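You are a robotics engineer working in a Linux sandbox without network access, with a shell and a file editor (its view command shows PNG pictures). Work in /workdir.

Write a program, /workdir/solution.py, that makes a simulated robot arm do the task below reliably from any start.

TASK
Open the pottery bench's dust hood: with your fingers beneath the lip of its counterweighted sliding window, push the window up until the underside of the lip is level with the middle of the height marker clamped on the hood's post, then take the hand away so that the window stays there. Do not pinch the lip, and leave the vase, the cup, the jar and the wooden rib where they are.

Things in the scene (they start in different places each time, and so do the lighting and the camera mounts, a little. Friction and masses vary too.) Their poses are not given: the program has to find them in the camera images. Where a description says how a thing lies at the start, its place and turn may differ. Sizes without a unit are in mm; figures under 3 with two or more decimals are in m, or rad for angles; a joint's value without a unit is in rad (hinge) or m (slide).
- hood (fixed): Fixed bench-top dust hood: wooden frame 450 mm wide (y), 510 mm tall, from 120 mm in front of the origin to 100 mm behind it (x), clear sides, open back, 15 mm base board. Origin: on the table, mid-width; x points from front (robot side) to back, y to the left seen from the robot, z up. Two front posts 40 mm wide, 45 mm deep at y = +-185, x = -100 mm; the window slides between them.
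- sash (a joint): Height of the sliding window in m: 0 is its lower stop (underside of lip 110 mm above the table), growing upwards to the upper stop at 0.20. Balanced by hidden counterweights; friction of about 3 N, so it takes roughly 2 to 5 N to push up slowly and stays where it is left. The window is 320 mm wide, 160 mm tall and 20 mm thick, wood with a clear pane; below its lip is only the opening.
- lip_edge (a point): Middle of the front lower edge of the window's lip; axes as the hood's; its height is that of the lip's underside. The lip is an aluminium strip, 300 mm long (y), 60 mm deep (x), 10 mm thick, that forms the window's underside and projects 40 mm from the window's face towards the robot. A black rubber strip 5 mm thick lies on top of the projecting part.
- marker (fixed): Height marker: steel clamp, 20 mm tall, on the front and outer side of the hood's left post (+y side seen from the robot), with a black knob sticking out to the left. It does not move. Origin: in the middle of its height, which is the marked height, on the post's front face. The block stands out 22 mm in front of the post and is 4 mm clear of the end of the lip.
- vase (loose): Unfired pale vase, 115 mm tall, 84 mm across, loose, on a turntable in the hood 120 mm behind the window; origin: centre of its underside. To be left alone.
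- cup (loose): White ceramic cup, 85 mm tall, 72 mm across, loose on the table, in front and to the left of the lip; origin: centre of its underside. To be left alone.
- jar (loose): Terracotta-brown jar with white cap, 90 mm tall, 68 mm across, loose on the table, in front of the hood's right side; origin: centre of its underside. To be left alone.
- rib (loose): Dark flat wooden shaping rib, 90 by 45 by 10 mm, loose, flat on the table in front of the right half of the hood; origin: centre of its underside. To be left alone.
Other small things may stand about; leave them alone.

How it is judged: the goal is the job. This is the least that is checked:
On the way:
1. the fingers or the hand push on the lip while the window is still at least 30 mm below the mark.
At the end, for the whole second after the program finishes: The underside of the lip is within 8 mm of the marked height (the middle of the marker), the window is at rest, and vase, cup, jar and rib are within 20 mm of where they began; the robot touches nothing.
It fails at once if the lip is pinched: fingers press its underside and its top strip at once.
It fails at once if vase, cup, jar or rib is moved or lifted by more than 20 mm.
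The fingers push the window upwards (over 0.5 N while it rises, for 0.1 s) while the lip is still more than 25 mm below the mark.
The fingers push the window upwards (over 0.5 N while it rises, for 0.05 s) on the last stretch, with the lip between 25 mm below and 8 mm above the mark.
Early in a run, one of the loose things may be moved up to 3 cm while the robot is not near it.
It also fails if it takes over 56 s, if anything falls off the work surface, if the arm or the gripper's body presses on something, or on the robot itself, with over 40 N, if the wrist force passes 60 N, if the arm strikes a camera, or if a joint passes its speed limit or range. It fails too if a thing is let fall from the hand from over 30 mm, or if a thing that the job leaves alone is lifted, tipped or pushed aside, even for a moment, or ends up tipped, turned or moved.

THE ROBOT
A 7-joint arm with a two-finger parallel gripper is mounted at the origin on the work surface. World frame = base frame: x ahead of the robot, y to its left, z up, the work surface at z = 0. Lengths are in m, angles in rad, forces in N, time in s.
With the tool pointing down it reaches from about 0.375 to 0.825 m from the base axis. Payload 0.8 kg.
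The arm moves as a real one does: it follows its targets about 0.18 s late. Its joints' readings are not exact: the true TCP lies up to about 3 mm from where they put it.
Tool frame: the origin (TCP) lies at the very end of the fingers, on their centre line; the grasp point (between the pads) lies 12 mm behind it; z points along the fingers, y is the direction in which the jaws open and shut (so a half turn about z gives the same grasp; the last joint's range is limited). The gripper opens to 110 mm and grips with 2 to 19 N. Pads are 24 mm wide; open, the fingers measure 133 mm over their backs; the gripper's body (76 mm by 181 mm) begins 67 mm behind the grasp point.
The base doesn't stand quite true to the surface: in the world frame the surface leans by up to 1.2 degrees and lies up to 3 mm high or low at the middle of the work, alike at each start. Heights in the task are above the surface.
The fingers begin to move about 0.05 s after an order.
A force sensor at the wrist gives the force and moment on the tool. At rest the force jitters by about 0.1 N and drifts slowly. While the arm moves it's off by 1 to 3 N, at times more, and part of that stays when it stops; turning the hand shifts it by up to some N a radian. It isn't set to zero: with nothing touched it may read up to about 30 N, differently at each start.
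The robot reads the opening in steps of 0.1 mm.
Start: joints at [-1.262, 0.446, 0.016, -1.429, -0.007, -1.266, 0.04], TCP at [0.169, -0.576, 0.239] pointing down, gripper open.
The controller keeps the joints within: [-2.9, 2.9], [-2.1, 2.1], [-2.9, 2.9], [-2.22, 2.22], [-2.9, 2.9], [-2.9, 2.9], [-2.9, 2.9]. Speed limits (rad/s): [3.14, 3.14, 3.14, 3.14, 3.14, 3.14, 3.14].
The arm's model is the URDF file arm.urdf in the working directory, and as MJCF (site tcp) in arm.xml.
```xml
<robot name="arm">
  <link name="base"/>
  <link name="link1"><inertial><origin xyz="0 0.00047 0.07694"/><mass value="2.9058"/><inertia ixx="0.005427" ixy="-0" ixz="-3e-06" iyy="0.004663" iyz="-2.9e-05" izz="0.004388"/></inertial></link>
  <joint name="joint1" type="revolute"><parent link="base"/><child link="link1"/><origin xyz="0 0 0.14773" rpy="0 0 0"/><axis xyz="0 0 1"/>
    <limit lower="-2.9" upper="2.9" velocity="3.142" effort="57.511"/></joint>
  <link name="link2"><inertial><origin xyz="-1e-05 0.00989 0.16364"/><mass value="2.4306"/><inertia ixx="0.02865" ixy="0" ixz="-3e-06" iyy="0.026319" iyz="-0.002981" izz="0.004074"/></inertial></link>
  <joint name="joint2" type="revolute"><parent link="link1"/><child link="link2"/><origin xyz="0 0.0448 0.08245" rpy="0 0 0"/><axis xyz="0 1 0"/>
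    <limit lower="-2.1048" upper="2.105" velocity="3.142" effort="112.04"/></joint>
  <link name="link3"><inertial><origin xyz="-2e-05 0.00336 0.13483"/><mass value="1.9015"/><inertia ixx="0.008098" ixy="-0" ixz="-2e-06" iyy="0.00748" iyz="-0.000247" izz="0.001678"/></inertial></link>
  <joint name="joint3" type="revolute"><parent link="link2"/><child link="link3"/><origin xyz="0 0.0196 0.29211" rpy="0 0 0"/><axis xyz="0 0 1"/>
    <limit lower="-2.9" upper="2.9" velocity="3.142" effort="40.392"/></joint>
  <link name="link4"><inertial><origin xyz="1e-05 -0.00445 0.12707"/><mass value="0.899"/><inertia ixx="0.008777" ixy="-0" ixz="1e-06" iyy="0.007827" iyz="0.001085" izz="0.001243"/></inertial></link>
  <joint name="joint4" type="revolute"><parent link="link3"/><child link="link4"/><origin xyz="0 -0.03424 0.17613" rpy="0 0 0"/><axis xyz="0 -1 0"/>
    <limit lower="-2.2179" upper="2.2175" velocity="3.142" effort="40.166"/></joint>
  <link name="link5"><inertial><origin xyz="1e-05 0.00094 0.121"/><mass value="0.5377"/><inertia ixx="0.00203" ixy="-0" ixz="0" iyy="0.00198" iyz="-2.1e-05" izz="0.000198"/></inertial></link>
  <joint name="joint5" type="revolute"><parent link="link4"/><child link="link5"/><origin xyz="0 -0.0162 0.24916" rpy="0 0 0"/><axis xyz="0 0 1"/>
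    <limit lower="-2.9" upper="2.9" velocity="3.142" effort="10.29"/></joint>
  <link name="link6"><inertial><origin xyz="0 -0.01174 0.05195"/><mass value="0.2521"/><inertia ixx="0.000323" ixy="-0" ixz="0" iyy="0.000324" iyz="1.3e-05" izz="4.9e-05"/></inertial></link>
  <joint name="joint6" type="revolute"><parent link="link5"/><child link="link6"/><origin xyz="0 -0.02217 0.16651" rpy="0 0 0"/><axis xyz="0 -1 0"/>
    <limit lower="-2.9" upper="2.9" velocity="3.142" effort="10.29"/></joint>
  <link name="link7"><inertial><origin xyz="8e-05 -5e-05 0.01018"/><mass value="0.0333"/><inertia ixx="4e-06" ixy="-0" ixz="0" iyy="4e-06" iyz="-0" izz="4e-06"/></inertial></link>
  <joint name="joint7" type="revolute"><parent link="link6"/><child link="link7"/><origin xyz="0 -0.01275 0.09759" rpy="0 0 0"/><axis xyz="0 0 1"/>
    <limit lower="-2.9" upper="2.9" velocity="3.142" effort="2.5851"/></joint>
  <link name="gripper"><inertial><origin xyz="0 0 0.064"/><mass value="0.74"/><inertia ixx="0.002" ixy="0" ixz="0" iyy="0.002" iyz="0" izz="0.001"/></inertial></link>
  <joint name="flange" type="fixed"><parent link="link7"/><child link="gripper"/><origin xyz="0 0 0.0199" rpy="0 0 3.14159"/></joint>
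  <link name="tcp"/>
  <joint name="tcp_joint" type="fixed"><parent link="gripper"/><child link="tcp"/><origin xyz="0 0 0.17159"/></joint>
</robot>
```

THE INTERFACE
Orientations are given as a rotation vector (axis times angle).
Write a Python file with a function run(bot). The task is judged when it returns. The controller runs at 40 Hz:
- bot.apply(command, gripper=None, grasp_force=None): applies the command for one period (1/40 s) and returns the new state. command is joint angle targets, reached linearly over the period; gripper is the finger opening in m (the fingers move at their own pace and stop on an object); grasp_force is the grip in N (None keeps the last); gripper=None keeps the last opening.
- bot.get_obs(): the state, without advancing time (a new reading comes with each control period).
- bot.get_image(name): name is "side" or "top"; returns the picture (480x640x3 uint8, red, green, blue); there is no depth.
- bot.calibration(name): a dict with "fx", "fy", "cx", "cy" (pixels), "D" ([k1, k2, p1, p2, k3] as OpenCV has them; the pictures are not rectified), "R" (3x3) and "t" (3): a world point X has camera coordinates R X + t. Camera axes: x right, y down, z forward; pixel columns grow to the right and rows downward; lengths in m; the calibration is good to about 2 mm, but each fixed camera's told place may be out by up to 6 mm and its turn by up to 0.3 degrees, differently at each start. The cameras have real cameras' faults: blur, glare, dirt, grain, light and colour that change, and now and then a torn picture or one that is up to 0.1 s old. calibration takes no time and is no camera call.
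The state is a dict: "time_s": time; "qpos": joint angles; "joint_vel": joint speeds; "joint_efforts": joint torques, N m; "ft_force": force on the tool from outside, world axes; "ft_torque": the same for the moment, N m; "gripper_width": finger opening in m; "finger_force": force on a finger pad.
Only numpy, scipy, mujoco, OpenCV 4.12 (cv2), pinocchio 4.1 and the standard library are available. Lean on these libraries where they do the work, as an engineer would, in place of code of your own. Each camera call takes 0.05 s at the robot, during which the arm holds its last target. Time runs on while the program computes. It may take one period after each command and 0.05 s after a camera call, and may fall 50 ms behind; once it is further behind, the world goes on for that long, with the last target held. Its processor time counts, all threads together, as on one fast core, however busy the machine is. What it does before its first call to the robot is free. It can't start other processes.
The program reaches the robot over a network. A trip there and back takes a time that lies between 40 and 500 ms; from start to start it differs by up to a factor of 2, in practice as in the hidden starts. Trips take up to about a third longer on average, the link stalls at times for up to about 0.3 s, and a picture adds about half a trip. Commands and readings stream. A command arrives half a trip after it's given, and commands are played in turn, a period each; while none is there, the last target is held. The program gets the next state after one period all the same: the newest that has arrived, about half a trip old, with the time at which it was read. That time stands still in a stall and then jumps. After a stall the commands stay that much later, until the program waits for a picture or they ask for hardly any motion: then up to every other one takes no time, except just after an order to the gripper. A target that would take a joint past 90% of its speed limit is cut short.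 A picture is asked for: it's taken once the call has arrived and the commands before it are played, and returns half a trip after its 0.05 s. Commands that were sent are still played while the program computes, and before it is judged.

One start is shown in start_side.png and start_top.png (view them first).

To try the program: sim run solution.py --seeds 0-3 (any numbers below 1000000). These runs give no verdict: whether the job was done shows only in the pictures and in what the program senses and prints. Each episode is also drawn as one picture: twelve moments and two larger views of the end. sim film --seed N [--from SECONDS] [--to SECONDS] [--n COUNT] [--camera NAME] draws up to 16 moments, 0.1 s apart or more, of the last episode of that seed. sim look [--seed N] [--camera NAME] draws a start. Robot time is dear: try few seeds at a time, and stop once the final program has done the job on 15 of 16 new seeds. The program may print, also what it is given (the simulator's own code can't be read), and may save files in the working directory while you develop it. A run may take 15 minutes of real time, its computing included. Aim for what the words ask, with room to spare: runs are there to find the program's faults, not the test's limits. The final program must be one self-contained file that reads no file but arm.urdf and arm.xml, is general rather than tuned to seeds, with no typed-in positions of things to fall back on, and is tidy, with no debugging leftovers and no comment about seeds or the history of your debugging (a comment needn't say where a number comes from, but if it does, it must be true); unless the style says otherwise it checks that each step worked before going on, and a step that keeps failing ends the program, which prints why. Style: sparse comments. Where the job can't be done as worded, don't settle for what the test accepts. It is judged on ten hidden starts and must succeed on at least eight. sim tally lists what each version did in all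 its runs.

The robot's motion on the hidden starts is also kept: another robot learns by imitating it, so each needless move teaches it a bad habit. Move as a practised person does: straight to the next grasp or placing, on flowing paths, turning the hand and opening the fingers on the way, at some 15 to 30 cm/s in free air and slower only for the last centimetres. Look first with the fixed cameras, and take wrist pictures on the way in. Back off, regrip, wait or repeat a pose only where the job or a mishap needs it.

View /workdir/start_side.png

View /workdir/start_top.png

```bash
cd /workdir; ls -la; cat arm.xml; sim --help; nproc
```

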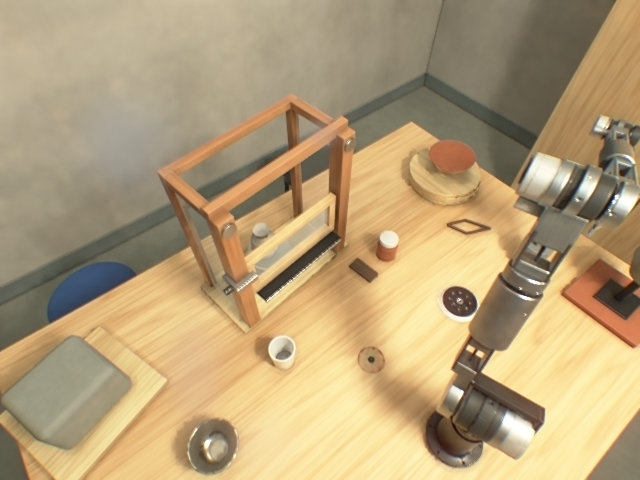

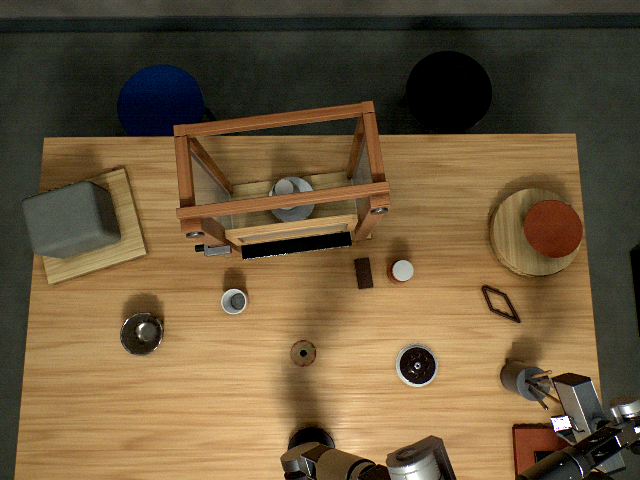

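```text
total 932
drwxr-xr-x  3 agent agent   4096 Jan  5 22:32 .
drwxr-xr-x 23 root  root    4096 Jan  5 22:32 ..
-rw-r--r--  1 agent agent   3439 Jan  1  1970 arm.urdf
-rw-r--r--  1 agent agent   2380 Jan  1  1970 arm.xml
drwxr-xr-x  2 agent agent   4096 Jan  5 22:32 pics
-rw-r--r--  1 agent agent 372746 Jan  1  1970 start_side.png
-rw-r--r--  1 agent agent 554638 Jan  1  1970 start_top.png
<mujoco model="arm">
  <compiler angle="radian" eulerseq="XYZ"/>
  <worldbody>
    <body name="link1" pos="0 0 0.14773" euler="0 0 0">
      <joint name="joint1" axis="0 0 1" range="-2.9 2.9" armature="0.985"/>
      <inertial pos="0 0.00047 0.07694" mass="2.9058" fullinertia="0.005427 0.004663 0.004388 -0 -3e-06 -2.9e-05"/>
      <body name="link2" pos="0 0.0448 0.08245" euler="0 0 0">
        <joint name="joint2" axis="0 1 0" range="-2.1048 2.105" armature="2.48"/>
        <inertial pos="-1e-05 0.00989 0.16364" mass="2.4306" fullinertia="0.02865 0.026319 0.004074 0 -3e-06 -0.002981"/>
        <body name="link3" pos="0 0.0196 0.29211" euler="0 0 0">
          <joint name="joint3" axis="0 0 1" range="-2.9 2.9" armature="0.626"/>
          <inertial pos="-2e-05 0.00336 0.13483" mass="1.9015" fullinertia="0.008098 0.00748 0.001678 -0 -2e-06 -0.000247"/>
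          <body name="link4" pos="0 -0.03424 0.17613" euler="0 0 0">
            <joint name="joint4" axis="0 -1 0" range="-2.2179 2.2175" armature="0.624"/>
            <inertial pos="1e-05 -0.00445 0.12707" mass="0.899" fullinertia="0.008777 0.007827 0.001243 -0 1e-06 0.001085"/>
            <body name="link5" pos="0 -0.0162 0.24916" euler="0 0 0">
              <joint name="joint5" axis="0 0 1" range="-2.9 2.9" armature="0.0406"/>
              <inertial pos="1e-05 0.00094 0.121" mass="0.5377" fullinertia="0.00203 0.00198 0.000198 -0 0 -2.1e-05"/>
              <body name="link6" pos="0 -0.02217 0.16651" euler="0 0 0">
                <joint name="joint6" axis="0 -1 0" range="-2.9 2.9" armature="0.0382"/>
                <inertial pos="0 -0.01174 0.05195" mass="0.2521" fullinertia="0.000323 0.000324 4.9e-05 -0 0 1.3e-05"/>
                <body name="link7" pos="0 -0.01275 0.09759" euler="0 0 0">
                  <joint name="joint7" axis="0 0 1" range="-2.9 2.9" armature="0.00488"/>
                  <inertial pos="8e-05 -5e-05 0.01018" mass="0.0333" fullinertia="4e-06 4e-06 4e-06 -0 0 -0"/>
                  <body name="gripper" pos="0 0 0.0199" euler="0 0 3.14159">
                    <inertial pos="0 0 0.064" mass="0.74" diaginertia="0.002 0.002 0.001"/>
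                    <site name="tcp" pos="0 0 0.17159"/>
                  </body>
                </body>
              </body>
            </body>
          </body>
        </body>
      </body>
    </body>
  </worldbody>
</mujoco>usage: sim [-h] {run,look,film,tally} ...

positional arguments:
  {run,look,film,tally}

options:
  -h, --help            show this help message and exit
4
```

```bash
cd /workdir; for c in run look film tally; do sim $c --help; done; ls pics; python3 -c "import cv2,scipy,mujoco;print(cv2.__version__,scipy.__version__,mujoco.__version__)"; python3 -c "import matplotlib"; time sim look --seed 1; ls pics
```

```bash
cd /workdir; mkdir -p dev; python3 -c "
import cv2
a=cv2.imread('start_side.png')[80:350,140:380];b=cv2.imread('start_top.png')[85:280,160:410]
cv2.imwrite('dev/a.png',cv2.resize(a,None,fx=4,fy=4,interpolation=cv2.INTER_CUBIC))
cv2.imwrite('dev/b.png',cv2.resize(b,None,fx=5,fy=5,interpolation=cv2.INTER_CUBIC))"
```

View /workdir/dev/a.png

View /workdir/dev/b.png

```text
usage: sim run [-h] [--seeds SEEDS] [--film] program

positional arguments:
  program

options:
  -h, --help     show this help message and exit
  --seeds SEEDS
  --film
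usage: sim look [-h] [--seed SEED] [--camera CAMERA]

options:
  -h, --help       show this help message and exit
  --seed SEED
  --camera CAMERA
usage: sim film [-h] [--seed SEED] [--from START] [--to STOP] [--n N]
                [--camera CAMERA]

options:
  -h, --help       show this help message and exit
  --seed SEED
  --from START
  --to STOP
  --n N
  --camera CAMERA
usage: sim tally [-h] [program]

positional arguments:
  program

options:
  -h, --help  show this help message and exit
4.12.0 1.16.1 3.10.0
picture: /workdir/pics/look_1.png
look_1.png
Traceback (most recent call last):
  File "<string>", line 1, in <module>
    import matplotlib
ModuleNotFoundError: No module named 'matplotlib'

real	0m1.678s
user	0m0.023s
sys	0m0.000s
```

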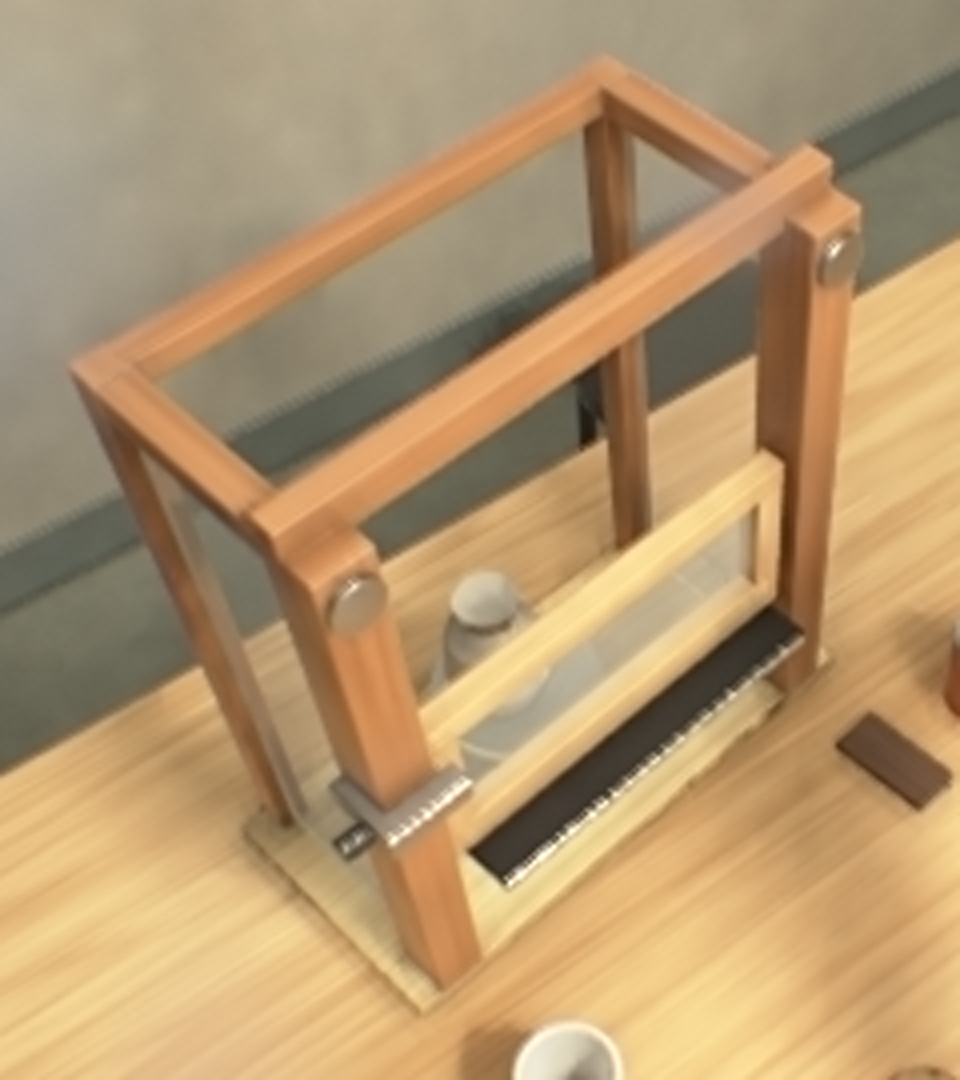

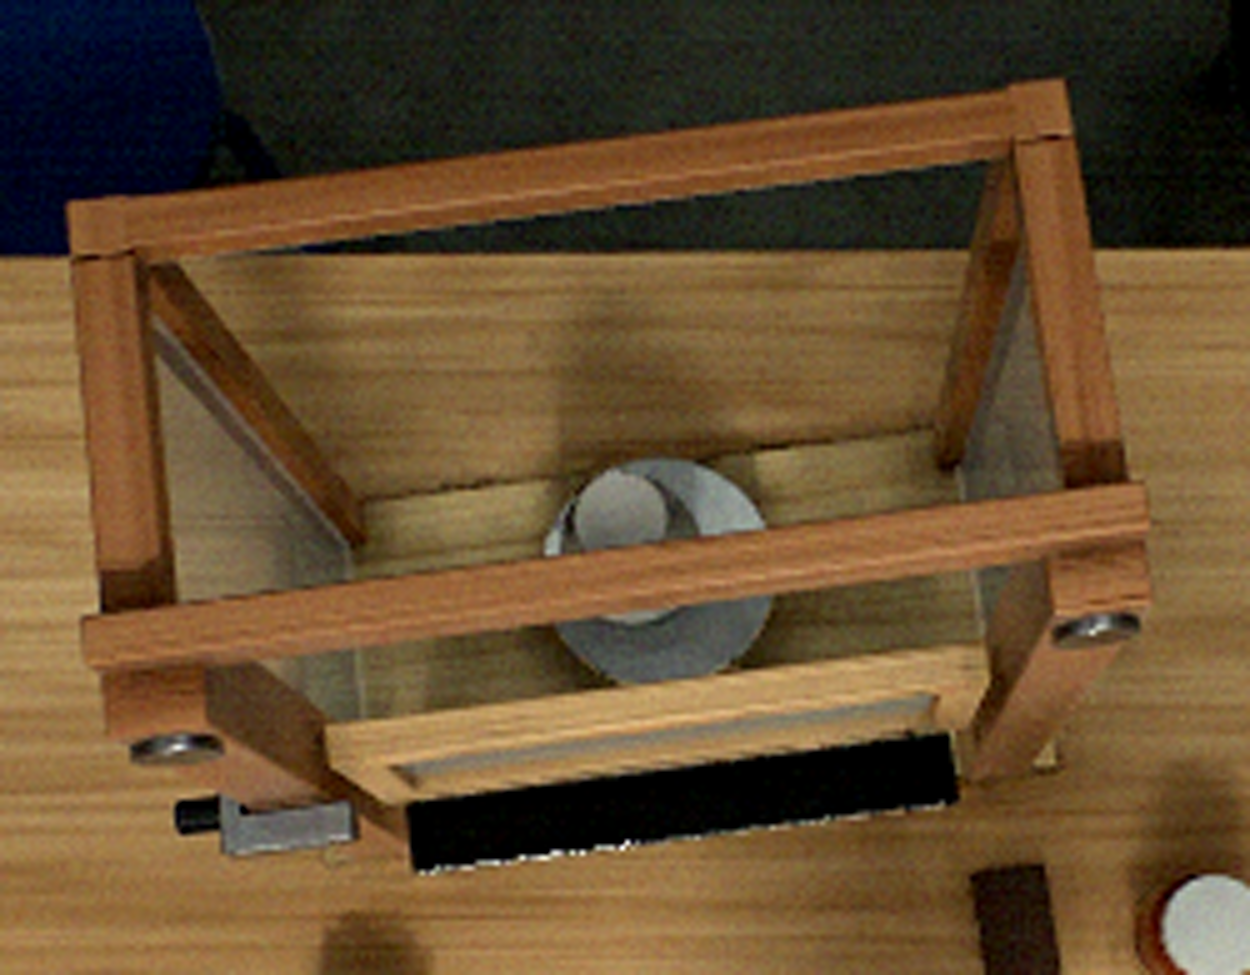

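```bash
cd /workdir; cat > dev/cap.py <<'E'
import numpy as np, pickle, os, time
def run(bot):
    d={'cal':{n:bot.calibration(n) for n in('side','top')},'obs':bot.get_obs(),'side':[],'top':[]}
    ts=[d['obs']['time_s']]
    for i in range(2):
        for n in('side','top'):
            d[n].append(bot.get_image(n)); ts.append(bot.get_obs()['time_s'])
    k=0
    while True:
        try:
            f=open(f'dev/cap_{k}.pkl','xb');break
        except FileExistsError: k+=1
    pickle.dump(d,f);f.close()
    print(k,np.round(ts,2))
    if k==0: print(d['cal'],d['obs'])
E
time sim run dev/cap.py --seeds 0-7; ls dev pics
```

View /workdir/pics/look_1.png

```text
seed 0: ran (1.92 s)
  peaks (forces smoothed over 0.04 s; joint_speed as a share of its limit): {'wrist_N': 0.02, 'joint_speed': 0.0}
  printed:
    1 [0.   0.12 0.26 0.45 0.6 ]
seed 1: ran (2.03 s)
  peaks (forces smoothed over 0.04 s; joint_speed as a share of its limit): {'wrist_N': 0.02, 'joint_speed': 0.0}
  printed:
    0 [0.   0.13 0.34 0.51 0.69]
    {'side': {'fx': 398.4, 'fy': 398.4, 'cx': 318.0, 'cy': 247.5, 'D': array([0.0368, 0.    , 0.    , 0.    , 0.    ]), 'R': array([[-0.63029368, -0.77635444, -0.00191154],
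           [-0.62186918,  0.5063437 , -0.59740672],
           [ 0.46476725, -0.37535295, -0.80193613]]), 't': array([0.34285249, 0.48182628, 1.0061683 ])}, 'top': {'fx': 429.12, 'fy': 429.12, 'cx': 319.39, 'cy': 237.935, 'D': array([0., 0., 0., 0., 0.]), 'R': array([[-0.01993423, -0.99977249,  0.00758873],
           [-0.98752623,  0.01850319, -0.15636357],
           [ 0.15618758, -0.01061106, -0.98767041]]), 't': array([-0.02086063,  0.6034843 ,  1.24357412])}} {'time_s': 0.0, 'qpos': array([-1.26181166,  0.44685061,  0.01566219, -1.43009745, -0.00682802,
           -1.26618322,  0.04039847]), 'joint_vel': array([-0.00077268, -0.0002279 ,  0.00072536,  0.00097815,  0.00018413,
           -0.00063036,  0.00061547]), 'joint_efforts': array([ 1.25240222e-01, -1.70836457e+01, -5.11906273e-01,  6.89803789e+00,
           -3.09501777e-01, -2.60523319e-02,  1.46733937e-02]), 'ft_force': array([ 0.5486268 , -4.13862734, -1.79423315]), 'ft_torque': array([ 0.01381453, -0.01519382,  0.01286138]), 'finger_force': 0.0, 'gripper_width': 0.10980000000000001}
seed 2: ran (2.08 s)
  peaks (forces smoothed over 0.04 s; joint_speed as a share of its limit): {'wrist_N': 0.02, 'joint_speed': 0.0}
  printed:
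    2 [0.   0.23 0.39 0.56 0.74]
seed 3: ran (2.18 s)
  peaks (forces smoothed over 0.04 s; joint_speed as a share of its limit): {'wrist_N': 0.02, 'joint_speed': 0.0}
  printed:
    3 [0.   0.17 0.38 0.62 0.82]
seed 4: ran (1.91 s)
  peaks (forces smoothed over 0.04 s; joint_speed as a share of its limit): {'wrist_N': 0.02, 'joint_speed': 0.0}
  printed:
    4 [0.   0.12 0.27 0.42 0.57]
seed 5: ran (2.2 s)
  peaks (forces smoothed over 0.04 s; joint_speed as a share of its limit): {'wrist_N': 0.02, 'joint_speed': 0.0}
  printed:
    5 [0.   0.12 0.48 0.68 0.83]
seed 6: ran (2.13 s)
  peaks (forces smoothed over 0.04 s; joint_speed as a share of its limit): {'wrist_N': 0.02, 'joint_speed': 0.0}
  printed:
    6 [0.   0.15 0.38 0.58 0.78]
seed 7: ran (1.96 s)
  peaks (forces smoothed over 0.04 s; joint_speed as a share of its limit): {'wrist_N': 0.02, 'joint_speed': 0.0}
  printed:
    7 [0.   0.12 0.3  0.45 0.62]
8 run
dev:
a.png
b.png
cap.py
cap_0.pkl
cap_1.pkl
cap_2.pkl
cap_3.pkl
cap_4.pkl
cap_5.pkl
cap_6.pkl
cap_7.pkl

pics:
look_1.png

real	0m7.053s
user	0m0.022s
sys	0m0.000s
```

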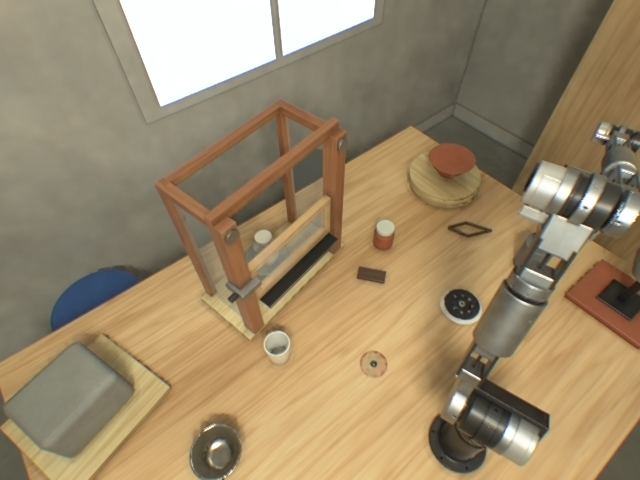

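```bash
cd /workdir; mv dev/cap_0.pkl dev/t; mv dev/cap_1.pkl dev/cap_0.pkl; mv dev/t dev/cap_1.pkl; python3 -c "
import cv2,pickle,numpy as np
np.set_printoptions(precision=3,suppress=True)
D=[pickle.load(open(f'dev/cap_{k}.pkl','rb')) for k in range(8)]
for n in('side','top'):
  ims=[d[n][0][...,::-1] for d in D]+[cv2.imread(f'start_{n}.png')]
  cv2.imwrite(f'dev/{n}.png',np.vstack([np.hstack(ims[i:i+3]) for i in(0,3,6)]))
  for d in D:
    c=d['cal'][n];print(n,-c['R'].T@c['t'],c['fx'],c['cx'],c['cy'],c['D'])
"
```

View /workdir/dev/side.png

View /workdir/dev/top.png

```text
side [0.048 0.385 1.081] 398.4 318.0 247.5 [0.037 0.    0.    0.    0.   ]
side [0.048 0.4   1.095] 398.4 318.0 247.5 [0.037 0.    0.    0.    0.   ]
side [0.044 0.404 1.117] 398.4 318.0 247.5 [0.037 0.    0.    0.    0.   ]
side [0.028 0.409 1.082] 398.4 318.0 247.5 [0.037 0.    0.    0.    0.   ]
side [0.064 0.373 1.11 ] 398.4 318.0 247.5 [0.037 0.    0.    0.    0.   ]
side [0.031 0.397 1.101] 398.4 318.0 247.5 [0.037 0.    0.    0.    0.   ]
side [0.049 0.386 1.094] 398.4 318.0 247.5 [0.037 0.    0.    0.    0.   ]
side [0.03  0.381 1.102] 398.4 318.0 247.5 [0.037 0.    0.    0.    0.   ]
top [ 0.419 -0.03   1.302] 429.12 319.39 237.935 [0. 0. 0. 0. 0.]
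top [ 0.401 -0.019  1.323] 429.12 319.39 237.935 [0. 0. 0. 0. 0.]
top [ 0.413 -0.002  1.328] 429.12 319.39 237.935 [0. 0. 0. 0. 0.]
top [ 0.426 -0.019  1.329] 429.12 319.39 237.935 [0. 0. 0. 0. 0.]
top [ 0.402 -0.032  1.326] 429.12 319.39 237.935 [0. 0. 0. 0. 0.]
top [ 0.411 -0.007  1.314] 429.12 319.39 237.935 [0. 0. 0. 0. 0.]
top [ 0.438 -0.033  1.316] 429.12 319.39 237.935 [0. 0. 0. 0. 0.]
top [ 0.398 -0.028  1.307] 429.12 319.39 237.935 [0. 0. 0. 0. 0.]
```

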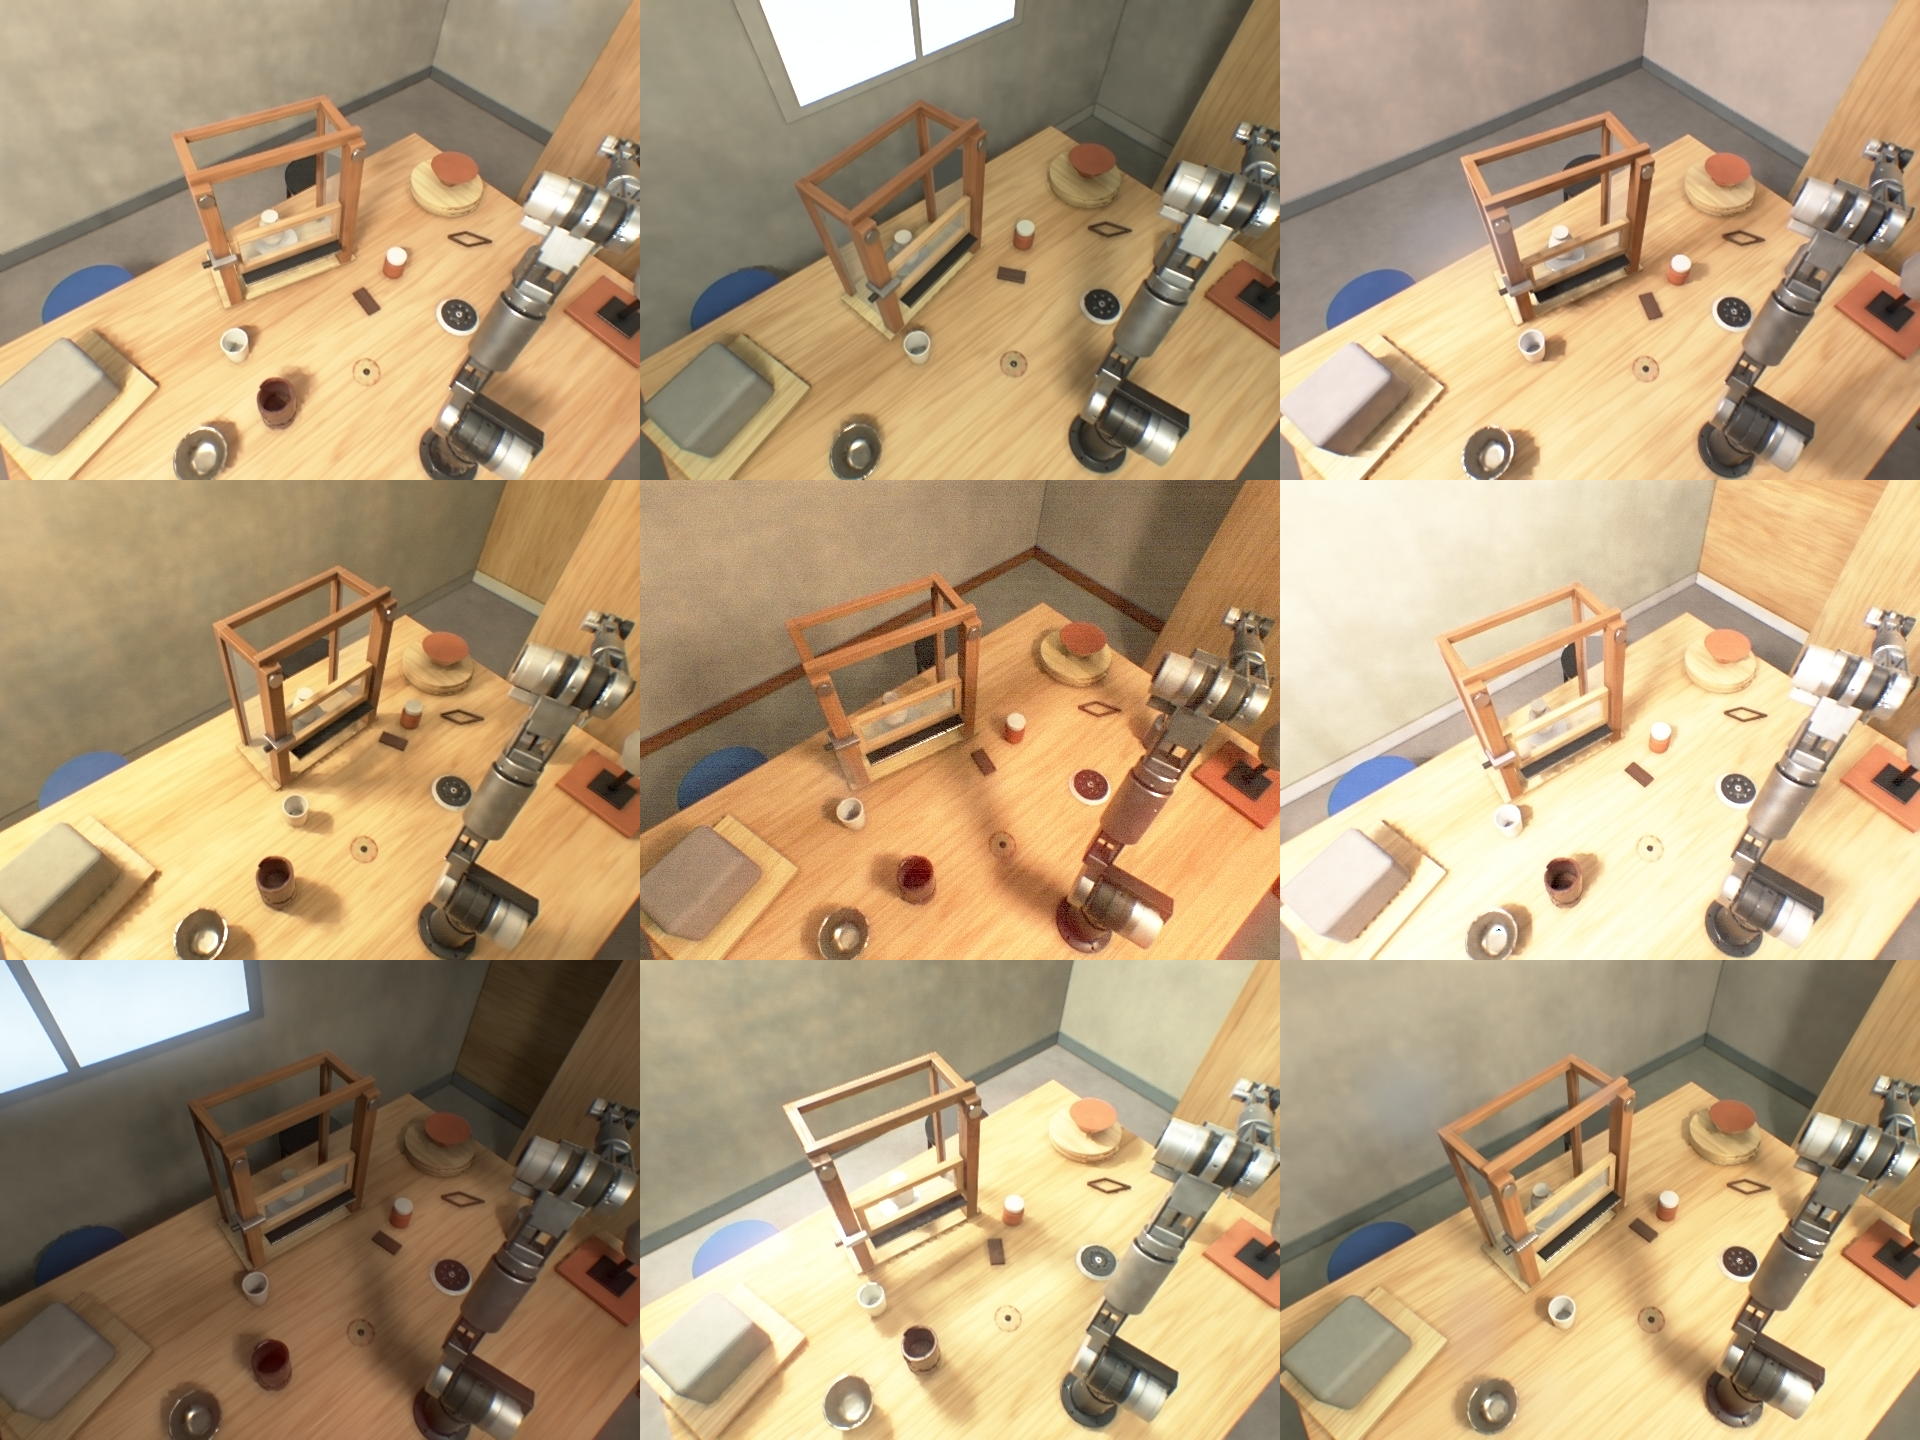

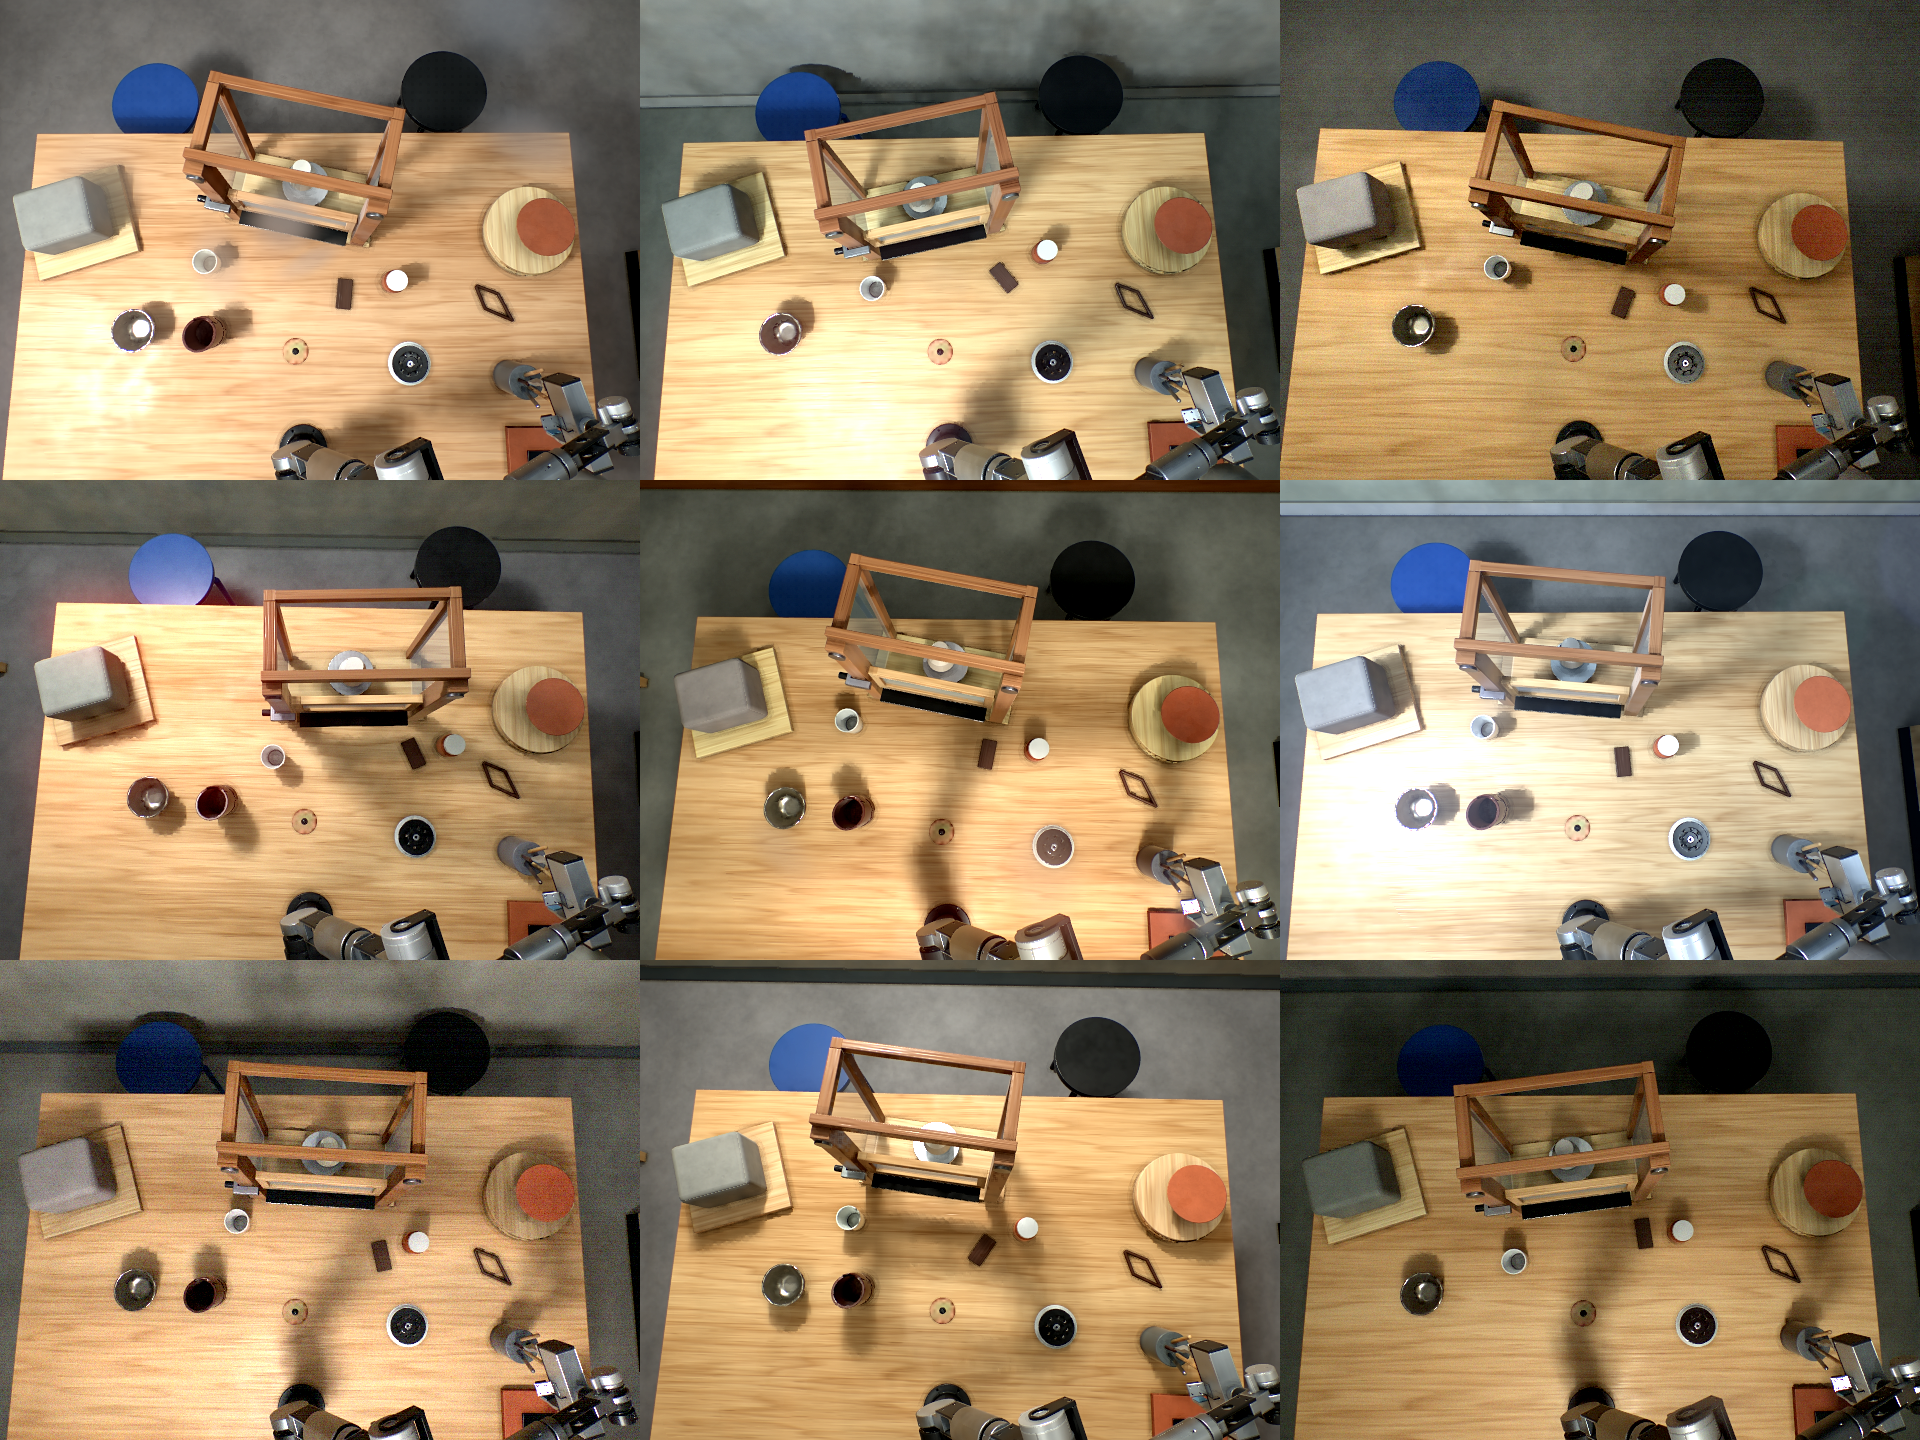

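```bash
cd /workdir; python3 -c "
import cv2,pickle,numpy as np
D=[pickle.load(open(f'dev/cap_{k}.pkl','rb')) for k in range(8)]
S=[(222,262),(245,289),(236,286),(280,262),(205,262),(219,280),(247,264),(212,279)]
T=[(215,205),(213,252),(220,227),(280,236),(214,202),(211,212),(244,230),(212,212)]
o=[]
for n,P in(('side',S),('top',T)):
  for d,(u,v) in zip(D,P):
    im=np.mean(d[n],0).astype('uint8')[v-24:v+24,u-28:u+28,::-1]
    o.append(cv2.resize(im,None,fx=8,fy=8,interpolation=cv2.INTER_CUBIC))
cv2.imwrite('dev/a.png',np.vstack([np.hstack(o[i:i+4]) for i in(0,4,8,12)]))
a=np.mean(D[2]['side'],0).astype('uint8')[100:340,165:390,::-1];b=np.mean(D[3]['top'],0).astype('uint8')[60:300,250:485,::-1]
cv2.imwrite('dev/b.png',cv2.resize(np.hstack([a,b]),None,fx=4,fy=4,interpolation=cv2.INTER_CUBIC))
"; sim look --seed 2 --camera foo
```

View /workdir/dev/a.png

View /workdir/dev/b.png

```text
refused: cameras: side, top
```

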